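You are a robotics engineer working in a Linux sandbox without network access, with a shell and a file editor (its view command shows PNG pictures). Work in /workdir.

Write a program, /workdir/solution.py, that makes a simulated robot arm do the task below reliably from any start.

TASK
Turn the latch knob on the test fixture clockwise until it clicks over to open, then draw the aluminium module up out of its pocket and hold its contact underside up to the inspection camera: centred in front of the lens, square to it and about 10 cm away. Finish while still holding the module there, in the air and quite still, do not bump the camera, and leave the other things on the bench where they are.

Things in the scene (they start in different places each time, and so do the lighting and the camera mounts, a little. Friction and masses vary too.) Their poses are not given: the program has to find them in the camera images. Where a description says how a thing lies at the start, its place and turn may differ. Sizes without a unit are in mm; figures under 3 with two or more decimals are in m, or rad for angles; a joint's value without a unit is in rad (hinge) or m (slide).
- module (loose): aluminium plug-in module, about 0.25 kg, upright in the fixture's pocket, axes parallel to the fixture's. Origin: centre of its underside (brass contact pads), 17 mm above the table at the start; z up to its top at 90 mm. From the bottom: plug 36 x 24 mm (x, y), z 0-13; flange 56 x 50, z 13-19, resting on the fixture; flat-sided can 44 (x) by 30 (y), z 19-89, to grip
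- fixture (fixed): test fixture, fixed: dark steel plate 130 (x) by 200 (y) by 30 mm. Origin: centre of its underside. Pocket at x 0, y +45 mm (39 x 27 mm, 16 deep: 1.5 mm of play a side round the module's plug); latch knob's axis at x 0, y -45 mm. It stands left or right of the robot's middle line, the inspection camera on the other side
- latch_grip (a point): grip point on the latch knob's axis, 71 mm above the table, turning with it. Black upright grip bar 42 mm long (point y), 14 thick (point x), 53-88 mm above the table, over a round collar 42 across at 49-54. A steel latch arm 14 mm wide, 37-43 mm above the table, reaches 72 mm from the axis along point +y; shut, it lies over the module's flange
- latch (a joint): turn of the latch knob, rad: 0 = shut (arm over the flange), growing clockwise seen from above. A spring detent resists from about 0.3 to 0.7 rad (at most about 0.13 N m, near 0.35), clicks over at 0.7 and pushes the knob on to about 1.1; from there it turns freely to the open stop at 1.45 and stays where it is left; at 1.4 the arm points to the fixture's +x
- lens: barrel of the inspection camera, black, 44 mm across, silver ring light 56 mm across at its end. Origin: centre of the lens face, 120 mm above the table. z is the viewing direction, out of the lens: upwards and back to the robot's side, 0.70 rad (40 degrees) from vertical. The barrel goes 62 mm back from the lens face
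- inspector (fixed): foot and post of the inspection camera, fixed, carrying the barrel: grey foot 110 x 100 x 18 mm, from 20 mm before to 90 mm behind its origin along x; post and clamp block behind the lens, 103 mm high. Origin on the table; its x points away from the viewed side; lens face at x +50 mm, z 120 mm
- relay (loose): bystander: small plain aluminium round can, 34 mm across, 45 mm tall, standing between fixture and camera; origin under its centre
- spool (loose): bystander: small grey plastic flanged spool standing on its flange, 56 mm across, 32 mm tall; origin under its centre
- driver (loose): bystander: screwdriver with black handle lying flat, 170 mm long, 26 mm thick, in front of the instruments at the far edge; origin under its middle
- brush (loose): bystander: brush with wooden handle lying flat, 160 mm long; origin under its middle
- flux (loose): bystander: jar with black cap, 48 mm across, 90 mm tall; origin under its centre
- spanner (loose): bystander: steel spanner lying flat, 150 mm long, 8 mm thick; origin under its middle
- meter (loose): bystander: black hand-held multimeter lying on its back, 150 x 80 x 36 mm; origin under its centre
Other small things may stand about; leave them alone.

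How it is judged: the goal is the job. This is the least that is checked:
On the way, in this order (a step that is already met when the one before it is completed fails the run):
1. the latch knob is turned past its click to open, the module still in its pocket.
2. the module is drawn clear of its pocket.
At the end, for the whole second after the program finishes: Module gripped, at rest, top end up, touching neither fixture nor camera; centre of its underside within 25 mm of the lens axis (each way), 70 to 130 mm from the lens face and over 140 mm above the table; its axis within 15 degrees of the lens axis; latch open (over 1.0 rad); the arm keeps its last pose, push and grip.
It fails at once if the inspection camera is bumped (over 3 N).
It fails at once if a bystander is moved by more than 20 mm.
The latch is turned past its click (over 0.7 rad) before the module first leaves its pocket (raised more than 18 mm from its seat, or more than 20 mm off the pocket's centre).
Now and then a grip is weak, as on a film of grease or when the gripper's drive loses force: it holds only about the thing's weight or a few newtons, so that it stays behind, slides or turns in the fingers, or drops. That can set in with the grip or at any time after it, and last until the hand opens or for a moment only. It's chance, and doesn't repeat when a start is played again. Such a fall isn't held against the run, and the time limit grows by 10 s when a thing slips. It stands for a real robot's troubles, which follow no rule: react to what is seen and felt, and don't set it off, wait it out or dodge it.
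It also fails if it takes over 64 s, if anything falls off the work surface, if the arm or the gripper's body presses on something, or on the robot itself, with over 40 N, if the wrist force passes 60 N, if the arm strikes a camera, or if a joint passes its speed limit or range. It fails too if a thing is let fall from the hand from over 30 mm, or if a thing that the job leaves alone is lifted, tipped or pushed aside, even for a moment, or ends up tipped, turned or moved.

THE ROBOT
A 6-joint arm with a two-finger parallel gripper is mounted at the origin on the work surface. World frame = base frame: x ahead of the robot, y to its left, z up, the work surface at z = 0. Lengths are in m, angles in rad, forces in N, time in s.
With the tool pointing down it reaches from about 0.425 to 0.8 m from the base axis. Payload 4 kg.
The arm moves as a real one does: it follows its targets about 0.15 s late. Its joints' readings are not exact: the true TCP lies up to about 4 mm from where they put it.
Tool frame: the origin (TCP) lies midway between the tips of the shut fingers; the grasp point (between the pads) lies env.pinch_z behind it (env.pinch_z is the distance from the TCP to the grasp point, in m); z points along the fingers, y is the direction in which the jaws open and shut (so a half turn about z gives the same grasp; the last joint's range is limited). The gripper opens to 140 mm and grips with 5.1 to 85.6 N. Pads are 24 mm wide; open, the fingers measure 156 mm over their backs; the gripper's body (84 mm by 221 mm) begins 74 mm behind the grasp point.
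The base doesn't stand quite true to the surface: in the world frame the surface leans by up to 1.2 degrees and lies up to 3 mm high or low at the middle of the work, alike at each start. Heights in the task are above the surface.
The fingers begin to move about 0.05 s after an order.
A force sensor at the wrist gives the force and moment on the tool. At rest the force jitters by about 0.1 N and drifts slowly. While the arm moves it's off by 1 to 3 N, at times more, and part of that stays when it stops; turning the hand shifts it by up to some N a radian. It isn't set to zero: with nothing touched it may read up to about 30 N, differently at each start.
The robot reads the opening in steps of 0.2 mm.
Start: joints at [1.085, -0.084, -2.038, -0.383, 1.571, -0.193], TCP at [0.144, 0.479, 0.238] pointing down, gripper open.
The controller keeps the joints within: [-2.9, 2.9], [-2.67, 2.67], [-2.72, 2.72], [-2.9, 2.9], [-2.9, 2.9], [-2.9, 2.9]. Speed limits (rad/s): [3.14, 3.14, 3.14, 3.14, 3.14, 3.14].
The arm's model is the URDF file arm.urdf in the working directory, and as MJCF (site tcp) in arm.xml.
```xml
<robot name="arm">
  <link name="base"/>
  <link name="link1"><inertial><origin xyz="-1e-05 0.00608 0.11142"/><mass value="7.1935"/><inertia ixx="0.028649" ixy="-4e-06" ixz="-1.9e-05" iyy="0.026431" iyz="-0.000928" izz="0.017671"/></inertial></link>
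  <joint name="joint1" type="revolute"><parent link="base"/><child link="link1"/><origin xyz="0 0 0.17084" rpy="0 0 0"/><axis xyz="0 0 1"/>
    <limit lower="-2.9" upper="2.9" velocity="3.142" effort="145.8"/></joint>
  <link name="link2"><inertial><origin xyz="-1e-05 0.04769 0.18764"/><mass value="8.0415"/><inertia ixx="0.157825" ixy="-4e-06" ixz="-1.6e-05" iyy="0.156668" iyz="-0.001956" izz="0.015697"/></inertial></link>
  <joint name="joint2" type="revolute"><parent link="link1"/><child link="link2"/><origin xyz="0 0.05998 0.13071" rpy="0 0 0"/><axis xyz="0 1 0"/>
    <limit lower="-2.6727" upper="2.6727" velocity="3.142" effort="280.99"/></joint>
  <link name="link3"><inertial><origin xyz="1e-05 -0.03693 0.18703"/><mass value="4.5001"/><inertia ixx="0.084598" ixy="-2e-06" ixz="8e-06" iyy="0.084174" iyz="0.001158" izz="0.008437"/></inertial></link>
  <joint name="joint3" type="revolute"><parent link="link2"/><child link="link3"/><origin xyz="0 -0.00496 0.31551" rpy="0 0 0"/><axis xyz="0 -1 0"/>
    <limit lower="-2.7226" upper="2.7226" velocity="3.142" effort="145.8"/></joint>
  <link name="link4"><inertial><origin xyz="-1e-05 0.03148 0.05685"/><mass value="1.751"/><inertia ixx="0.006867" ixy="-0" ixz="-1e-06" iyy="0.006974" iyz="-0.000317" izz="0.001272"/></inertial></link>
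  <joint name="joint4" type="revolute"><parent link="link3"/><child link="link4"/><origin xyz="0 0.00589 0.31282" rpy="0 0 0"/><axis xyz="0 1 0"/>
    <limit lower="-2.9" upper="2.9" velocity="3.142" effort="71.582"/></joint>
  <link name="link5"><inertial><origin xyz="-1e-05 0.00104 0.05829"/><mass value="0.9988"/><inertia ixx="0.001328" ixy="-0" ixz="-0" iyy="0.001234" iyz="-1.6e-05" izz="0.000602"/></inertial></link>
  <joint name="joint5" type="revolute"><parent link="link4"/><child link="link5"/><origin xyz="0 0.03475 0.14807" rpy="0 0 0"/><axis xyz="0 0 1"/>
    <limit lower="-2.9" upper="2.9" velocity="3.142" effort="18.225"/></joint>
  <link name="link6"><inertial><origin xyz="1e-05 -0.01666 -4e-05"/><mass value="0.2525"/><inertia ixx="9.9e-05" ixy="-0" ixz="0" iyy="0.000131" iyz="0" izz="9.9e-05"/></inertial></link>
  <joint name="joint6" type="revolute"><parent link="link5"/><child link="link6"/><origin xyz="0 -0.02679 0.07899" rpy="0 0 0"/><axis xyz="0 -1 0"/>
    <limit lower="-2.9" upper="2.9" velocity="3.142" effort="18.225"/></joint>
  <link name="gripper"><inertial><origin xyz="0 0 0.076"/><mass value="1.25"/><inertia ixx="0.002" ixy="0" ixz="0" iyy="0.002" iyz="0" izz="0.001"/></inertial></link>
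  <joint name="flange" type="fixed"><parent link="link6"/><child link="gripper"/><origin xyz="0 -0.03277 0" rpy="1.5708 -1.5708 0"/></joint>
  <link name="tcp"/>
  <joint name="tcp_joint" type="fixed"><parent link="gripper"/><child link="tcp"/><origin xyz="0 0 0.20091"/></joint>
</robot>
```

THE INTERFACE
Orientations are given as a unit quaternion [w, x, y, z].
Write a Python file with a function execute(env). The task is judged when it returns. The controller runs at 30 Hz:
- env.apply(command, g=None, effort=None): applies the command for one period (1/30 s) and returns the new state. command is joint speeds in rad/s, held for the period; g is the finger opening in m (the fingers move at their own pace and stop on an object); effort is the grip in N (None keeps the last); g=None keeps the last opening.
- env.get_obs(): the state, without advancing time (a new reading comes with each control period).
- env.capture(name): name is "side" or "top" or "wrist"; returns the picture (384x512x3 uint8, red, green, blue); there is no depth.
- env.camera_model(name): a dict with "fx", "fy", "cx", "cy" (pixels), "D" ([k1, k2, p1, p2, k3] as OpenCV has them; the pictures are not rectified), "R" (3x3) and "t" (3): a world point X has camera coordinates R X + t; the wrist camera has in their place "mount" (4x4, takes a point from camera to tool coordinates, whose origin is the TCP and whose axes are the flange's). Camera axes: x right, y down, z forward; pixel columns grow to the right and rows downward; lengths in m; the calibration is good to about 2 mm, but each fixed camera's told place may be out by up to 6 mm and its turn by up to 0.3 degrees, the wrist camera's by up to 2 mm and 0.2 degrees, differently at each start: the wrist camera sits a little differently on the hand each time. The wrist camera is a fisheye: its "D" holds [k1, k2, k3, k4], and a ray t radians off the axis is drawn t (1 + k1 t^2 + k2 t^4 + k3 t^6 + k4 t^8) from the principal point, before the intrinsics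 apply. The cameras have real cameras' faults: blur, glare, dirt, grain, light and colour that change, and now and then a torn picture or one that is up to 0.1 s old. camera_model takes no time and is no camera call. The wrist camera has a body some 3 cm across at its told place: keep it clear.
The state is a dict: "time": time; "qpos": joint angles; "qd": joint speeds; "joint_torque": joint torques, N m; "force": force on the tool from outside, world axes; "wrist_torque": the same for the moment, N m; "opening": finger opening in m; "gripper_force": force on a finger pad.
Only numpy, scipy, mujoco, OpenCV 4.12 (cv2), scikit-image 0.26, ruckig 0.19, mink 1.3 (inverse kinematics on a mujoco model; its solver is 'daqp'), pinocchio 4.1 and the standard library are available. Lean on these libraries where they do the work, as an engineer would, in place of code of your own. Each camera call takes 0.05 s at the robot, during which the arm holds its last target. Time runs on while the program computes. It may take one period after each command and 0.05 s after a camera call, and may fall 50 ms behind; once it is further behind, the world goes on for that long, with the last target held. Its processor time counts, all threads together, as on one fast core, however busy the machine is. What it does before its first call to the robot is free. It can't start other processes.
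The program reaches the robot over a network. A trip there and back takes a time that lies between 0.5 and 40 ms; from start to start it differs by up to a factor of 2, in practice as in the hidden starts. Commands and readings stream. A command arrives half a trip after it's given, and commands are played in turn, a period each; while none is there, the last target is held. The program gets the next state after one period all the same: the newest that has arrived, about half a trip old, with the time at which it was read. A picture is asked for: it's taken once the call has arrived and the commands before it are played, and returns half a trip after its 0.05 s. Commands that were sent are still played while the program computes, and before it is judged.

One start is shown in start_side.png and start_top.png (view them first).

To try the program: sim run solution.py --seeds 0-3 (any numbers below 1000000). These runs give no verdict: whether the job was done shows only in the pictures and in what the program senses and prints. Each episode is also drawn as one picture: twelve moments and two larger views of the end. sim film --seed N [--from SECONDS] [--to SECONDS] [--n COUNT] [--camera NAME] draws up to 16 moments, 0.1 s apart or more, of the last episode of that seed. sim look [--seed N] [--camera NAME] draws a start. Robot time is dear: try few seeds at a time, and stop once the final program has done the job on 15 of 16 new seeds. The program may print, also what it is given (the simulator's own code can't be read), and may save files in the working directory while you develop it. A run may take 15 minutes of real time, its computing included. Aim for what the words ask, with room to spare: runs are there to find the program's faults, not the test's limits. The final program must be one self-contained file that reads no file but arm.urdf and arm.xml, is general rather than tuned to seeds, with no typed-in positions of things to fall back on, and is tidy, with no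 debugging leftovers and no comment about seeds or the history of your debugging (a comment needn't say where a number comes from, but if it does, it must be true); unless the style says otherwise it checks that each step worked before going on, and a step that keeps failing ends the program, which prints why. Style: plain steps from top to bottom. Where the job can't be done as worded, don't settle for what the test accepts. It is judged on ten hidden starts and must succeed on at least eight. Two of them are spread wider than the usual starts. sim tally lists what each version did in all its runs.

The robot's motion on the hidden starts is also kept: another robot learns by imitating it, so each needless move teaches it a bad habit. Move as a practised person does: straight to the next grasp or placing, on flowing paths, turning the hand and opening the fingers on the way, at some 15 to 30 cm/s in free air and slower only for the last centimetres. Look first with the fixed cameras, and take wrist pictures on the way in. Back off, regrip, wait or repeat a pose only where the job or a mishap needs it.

View /workdir/start_side.png

View /workdir/start_top.png

```bash
cd /workdir; ls -la; cat arm.xml; sim --help; nproc
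```

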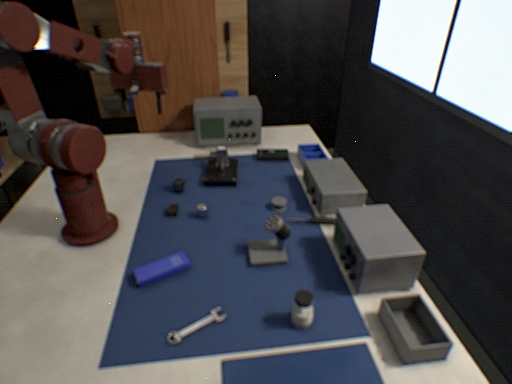

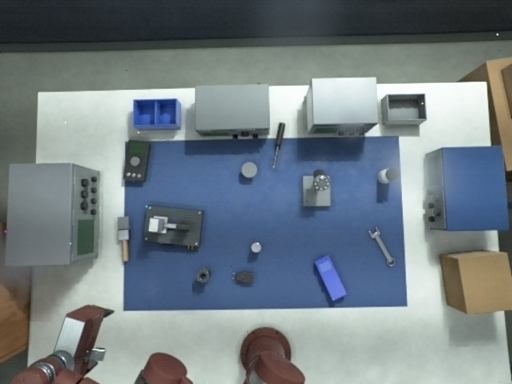

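```text
total 500
drwxr-xr-x  3 agent agent   4096 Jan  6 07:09 .
drwxr-xr-x 23 root  root    4096 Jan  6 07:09 ..
-rw-r--r--  1 agent agent   3069 Jan  1  1970 arm.urdf
-rw-r--r--  1 agent agent   2104 Jan  1  1970 arm.xml
drwxr-xr-x  2 agent agent   4096 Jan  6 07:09 pics
-rw-r--r--  1 agent agent 275187 Jan  1  1970 start_side.png
-rw-r--r--  1 agent agent 210044 Jan  1  1970 start_top.png
<mujoco model="arm">
  <compiler angle="radian" eulerseq="XYZ"/>
  <worldbody>
    <body name="link1" pos="0 0 0.17084" euler="0 0 0">
      <joint name="joint1" axis="0 0 1" range="-2.9 2.9" armature="2.16"/>
      <inertial pos="-1e-05 0.00608 0.11142" mass="7.1935" fullinertia="0.028649 0.026431 0.017671 -4e-06 -1.9e-05 -0.000928"/>
      <body name="link2" pos="0 0.05998 0.13071" euler="0 0 0">
        <joint name="joint2" axis="0 1 0" range="-2.6727 2.6727" armature="5.34"/>
        <inertial pos="-1e-05 0.04769 0.18764" mass="8.0415" fullinertia="0.157825 0.156668 0.015697 -4e-06 -1.6e-05 -0.001956"/>
        <body name="link3" pos="0 -0.00496 0.31551" euler="0 0 0">
          <joint name="joint3" axis="0 -1 0" range="-2.7226 2.7226" armature="1.9"/>
          <inertial pos="1e-05 -0.03693 0.18703" mass="4.5001" fullinertia="0.084598 0.084174 0.008437 -2e-06 8e-06 0.001158"/>
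          <body name="link4" pos="0 0.00589 0.31282" euler="0 0 0">
            <joint name="joint4" axis="0 1 0" range="-2.9 2.9" armature="0.581"/>
            <inertial pos="-1e-05 0.03148 0.05685" mass="1.751" fullinertia="0.006867 0.006974 0.001272 -0 -1e-06 -0.000317"/>
            <body name="link5" pos="0 0.03475 0.14807" euler="0 0 0">
              <joint name="joint5" axis="0 0 1" range="-2.9 2.9" armature="0.115"/>
              <inertial pos="-1e-05 0.00104 0.05829" mass="0.9988" fullinertia="0.001328 0.001234 0.000602 -0 -0 -1.6e-05"/>
              <body name="link6" pos="0 -0.02679 0.07899" euler="0 0 0">
                <joint name="joint6" axis="0 -1 0" range="-2.9 2.9" armature="0.103"/>
                <inertial pos="1e-05 -0.01666 -4e-05" mass="0.2525" fullinertia="9.9e-05 0.000131 9.9e-05 -0 0 0"/>
                <body name="gripper" pos="0 -0.03277 0" euler="1.5708 -1.5708 0">
                  <inertial pos="0 0 0.076" mass="1.25" diaginertia="0.002 0.002 0.001"/>
                  <site name="tcp" pos="0 0 0.20091"/>
                </body>
              </body>
            </body>
          </body>
        </body>
      </body>
    </body>
  </worldbody>
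</mujoco>usage: sim [-h] {run,look,film,tally} ...

positional arguments:
  {run,look,film,tally}

options:
  -h, --help            show this help message and exit
4
```

```bash
cd /workdir; sim run --help; sim look --help; sim film --help; ls pics; mkdir -p data; cat > probe.py <<'E'
import numpy as np, cv2, pickle, time, os
def execute(env):
    d={'obs':env.get_obs(),'pinch':env.pinch_z}
    for n in ['top','side','wrist']:
        d[n]=[env.capture(n) for _ in range(2)]; d[n+'_m']=env.camera_model(n)
        print(n,d[n+'_m'])
    print(d['obs'],env.pinch_z,[a for a in dir(env) if a[0]!='_'])
    k=len(os.listdir('data'))
    pickle.dump(d,open(f'data/p{k}_{os.getpid()}.pkl','wb'))
E
sim run probe.py --seeds 0-1; ls data pics
```

```text
usage: sim run [-h] [--seeds SEEDS] [--film] program

positional arguments:
  program

options:
  -h, --help     show this help message and exit
  --seeds SEEDS
  --film
usage: sim look [-h] [--seed SEED] [--camera CAMERA]

options:
  -h, --help       show this help message and exit
  --seed SEED
  --camera CAMERA
usage: sim film [-h] [--seed SEED] [--from START] [--to STOP] [--n N]
                [--camera CAMERA]

options:
  -h, --help       show this help message and exit
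  --seed SEED
  --from START
  --to STOP
  --n N
  --camera CAMERA
seed 0: ran (1.63 s)
  peaks (forces smoothed over 0.04 s; joint_speed as a share of its limit): {'wrist_N': 0.11, 'joint_speed': 0.0}
  printed:
    top {'fx': 338.62399999999997, 'fy': 338.62399999999997, 'cx': 255.5, 'cy': 191.5, 'D': array([-0.05,  0.06,  0.  ,  0.  ,  0.  ]), 'R': array([[-0.00735238, -0.99997089, -0.00203799],
           [-0.99667269,  0.00749354, -0.08116274],
           [ 0.08117565,  0.00143447, -0.99669878]]), 't': array([-1.07239097e-03,  5.73326483e-01,  1.19239140e+00])}
    side {'fx': 345.69066666666663, 'fy': 345.25333333333333, 'cx': 259.22266666666667, 'cy': 191.72933333333333, 'D': array([-0.0562 ,  0.06441,  0.0006 ,  0.00081, -0.02084]), 'R': array([[ 0.99404415, -0.10824442,  0.01262398],
           [-0.04504758, -0.51361522, -0.85683728],
           [ 0.09923172,  0.85116541, -0.51543236]]), 't': array([-0.56735275,  0.10744892,  1.13690034])}
    wrist {'fx': 198.00639999999999, 'fy': 198.0544, 'cx': 255.2248, 'cy': 189.7336, 'D': array([-0.02238,  0.00092, -0.00021, -0.00045]), 'mount': array([[-4.89115050e-05, -9.60367577e-01, -2.78736639e-01,
             8.42475237e-02],
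           [ 9.99999993e-01, -1.78050835e-05, -1.14129523e-04,
             4.59406333e-03],
           [ 1.04643365e-04, -2.78736643e-01,  9.60367572e-01,
            -1.80484879e-01],
           [ 0.00000000e+00,  0.00000000e+00,  0.00000000e+00,
             1.00000000e+00]])}
    {'time': 0.0, 'qpos': array([ 1.08545989, -0.08373344, -2.04715837, -0.37865595,  1.57080596,
           -0.19253172]), 'qd': array([-0.00156598, -0.00030182,  0.00025112, -0.00045879, -0.00183888,
           -0.00026037]), 'joint_torque': array([ 1.63596560e-01, -2.64901110e+01,  2.56603917e+01, -6.07433765e+00,
           -2.36531280e-03,  1.05523333e-02]), 'force': array([  4.09775234,   7.83423513, -13.11968686]), 'wrist_torque': array([ 0.20580864, -0.25117202, -0.08463772]), 'gripper_force': 0.0, 'opening': 0.140399} 0.0115 ['IKError', 'apply', 'camera_model', 'capture', 'get_obs', 'pinch_z']
seed 1: ran (1.7 s, 0.07 s of it while the program computed)
  peaks (forces smoothed over 0.04 s; joint_speed as a share of its limit): {'wrist_N': 0.11, 'joint_speed': 0.0}
  printed:
    top {'fx': 338.62399999999997, 'fy': 338.62399999999997, 'cx': 255.5, 'cy': 191.5, 'D': array([-0.05,  0.06,  0.  ,  0.  ,  0.  ]), 'R': array([[-0.02010686, -0.99977559, -0.0066691 ],
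           [-0.99565129,  0.02062991, -0.09084559],
           [ 0.09096279,  0.00481348, -0.99584266]]), 't': array([0.02097167, 0.56904749, 1.20918935])}
    side {'fx': 345.69066666666663, 'fy': 345.25333333333333, 'cx': 259.22266666666667, 'cy': 191.72933333333333, 'D': array([-0.0562 ,  0.06441,  0.0006 ,  0.00081, -0.02084]), 'R': array([[ 0.99180305, -0.12633546, -0.0191325 ],
           [-0.08275648, -0.52103155, -0.84951603],
           [ 0.09735536,  0.84413593, -0.52721576]]), 't': array([-0.55960632,  0.13209382,  1.13461929])}
    wrist {'fx': 198.00639999999999, 'fy': 198.0544, 'cx': 255.2248, 'cy': 189.7336, 'D': array([-0.02238,  0.00092, -0.00021, -0.00045]), 'mount': array([[-4.89115050e-05, -9.60367577e-01, -2.78736639e-01,
             8.42475733e-02],
           [ 9.99999993e-01, -1.78050835e-05, -1.14129523e-04,
             4.59323953e-03],
           [ 1.04643365e-04, -2.78736643e-01,  9.60367572e-01,
            -1.80483792e-01],
           [ 0.00000000e+00,  0.00000000e+00,  0.00000000e+00,
             1.00000000e+00]])}
    {'time': 0.0, 'qpos': array([ 1.08547435, -0.08372018, -2.04717853, -0.37867035,  1.57081005,
           -0.19249347]), 'qd': array([-2.04956859e-03,  3.90727773e-05,  3.54262622e-04, -1.96854576e-04,
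           -4.93210771e-04,  3.49805937e-04]), 'joint_torque': array([ 1.69259928e-01, -2.65243573e+01,  2.56733174e+01, -6.07045921e+00,
            2.64939464e-02,  2.44260343e-02]), 'force': array([ 1.1551419 , -7.49829718, -3.38388981]), 'wrist_torque': array([-0.0773712 ,  0.03147992, -0.08092149]), 'gripper_force': 0.0, 'opening': 0.140399} 0.0115 ['IKError', 'apply', 'camera_model', 'capture', 'get_obs', 'pinch_z']
2 run
data:
p0_950.pkl
p1_949.pkl

pics:
```

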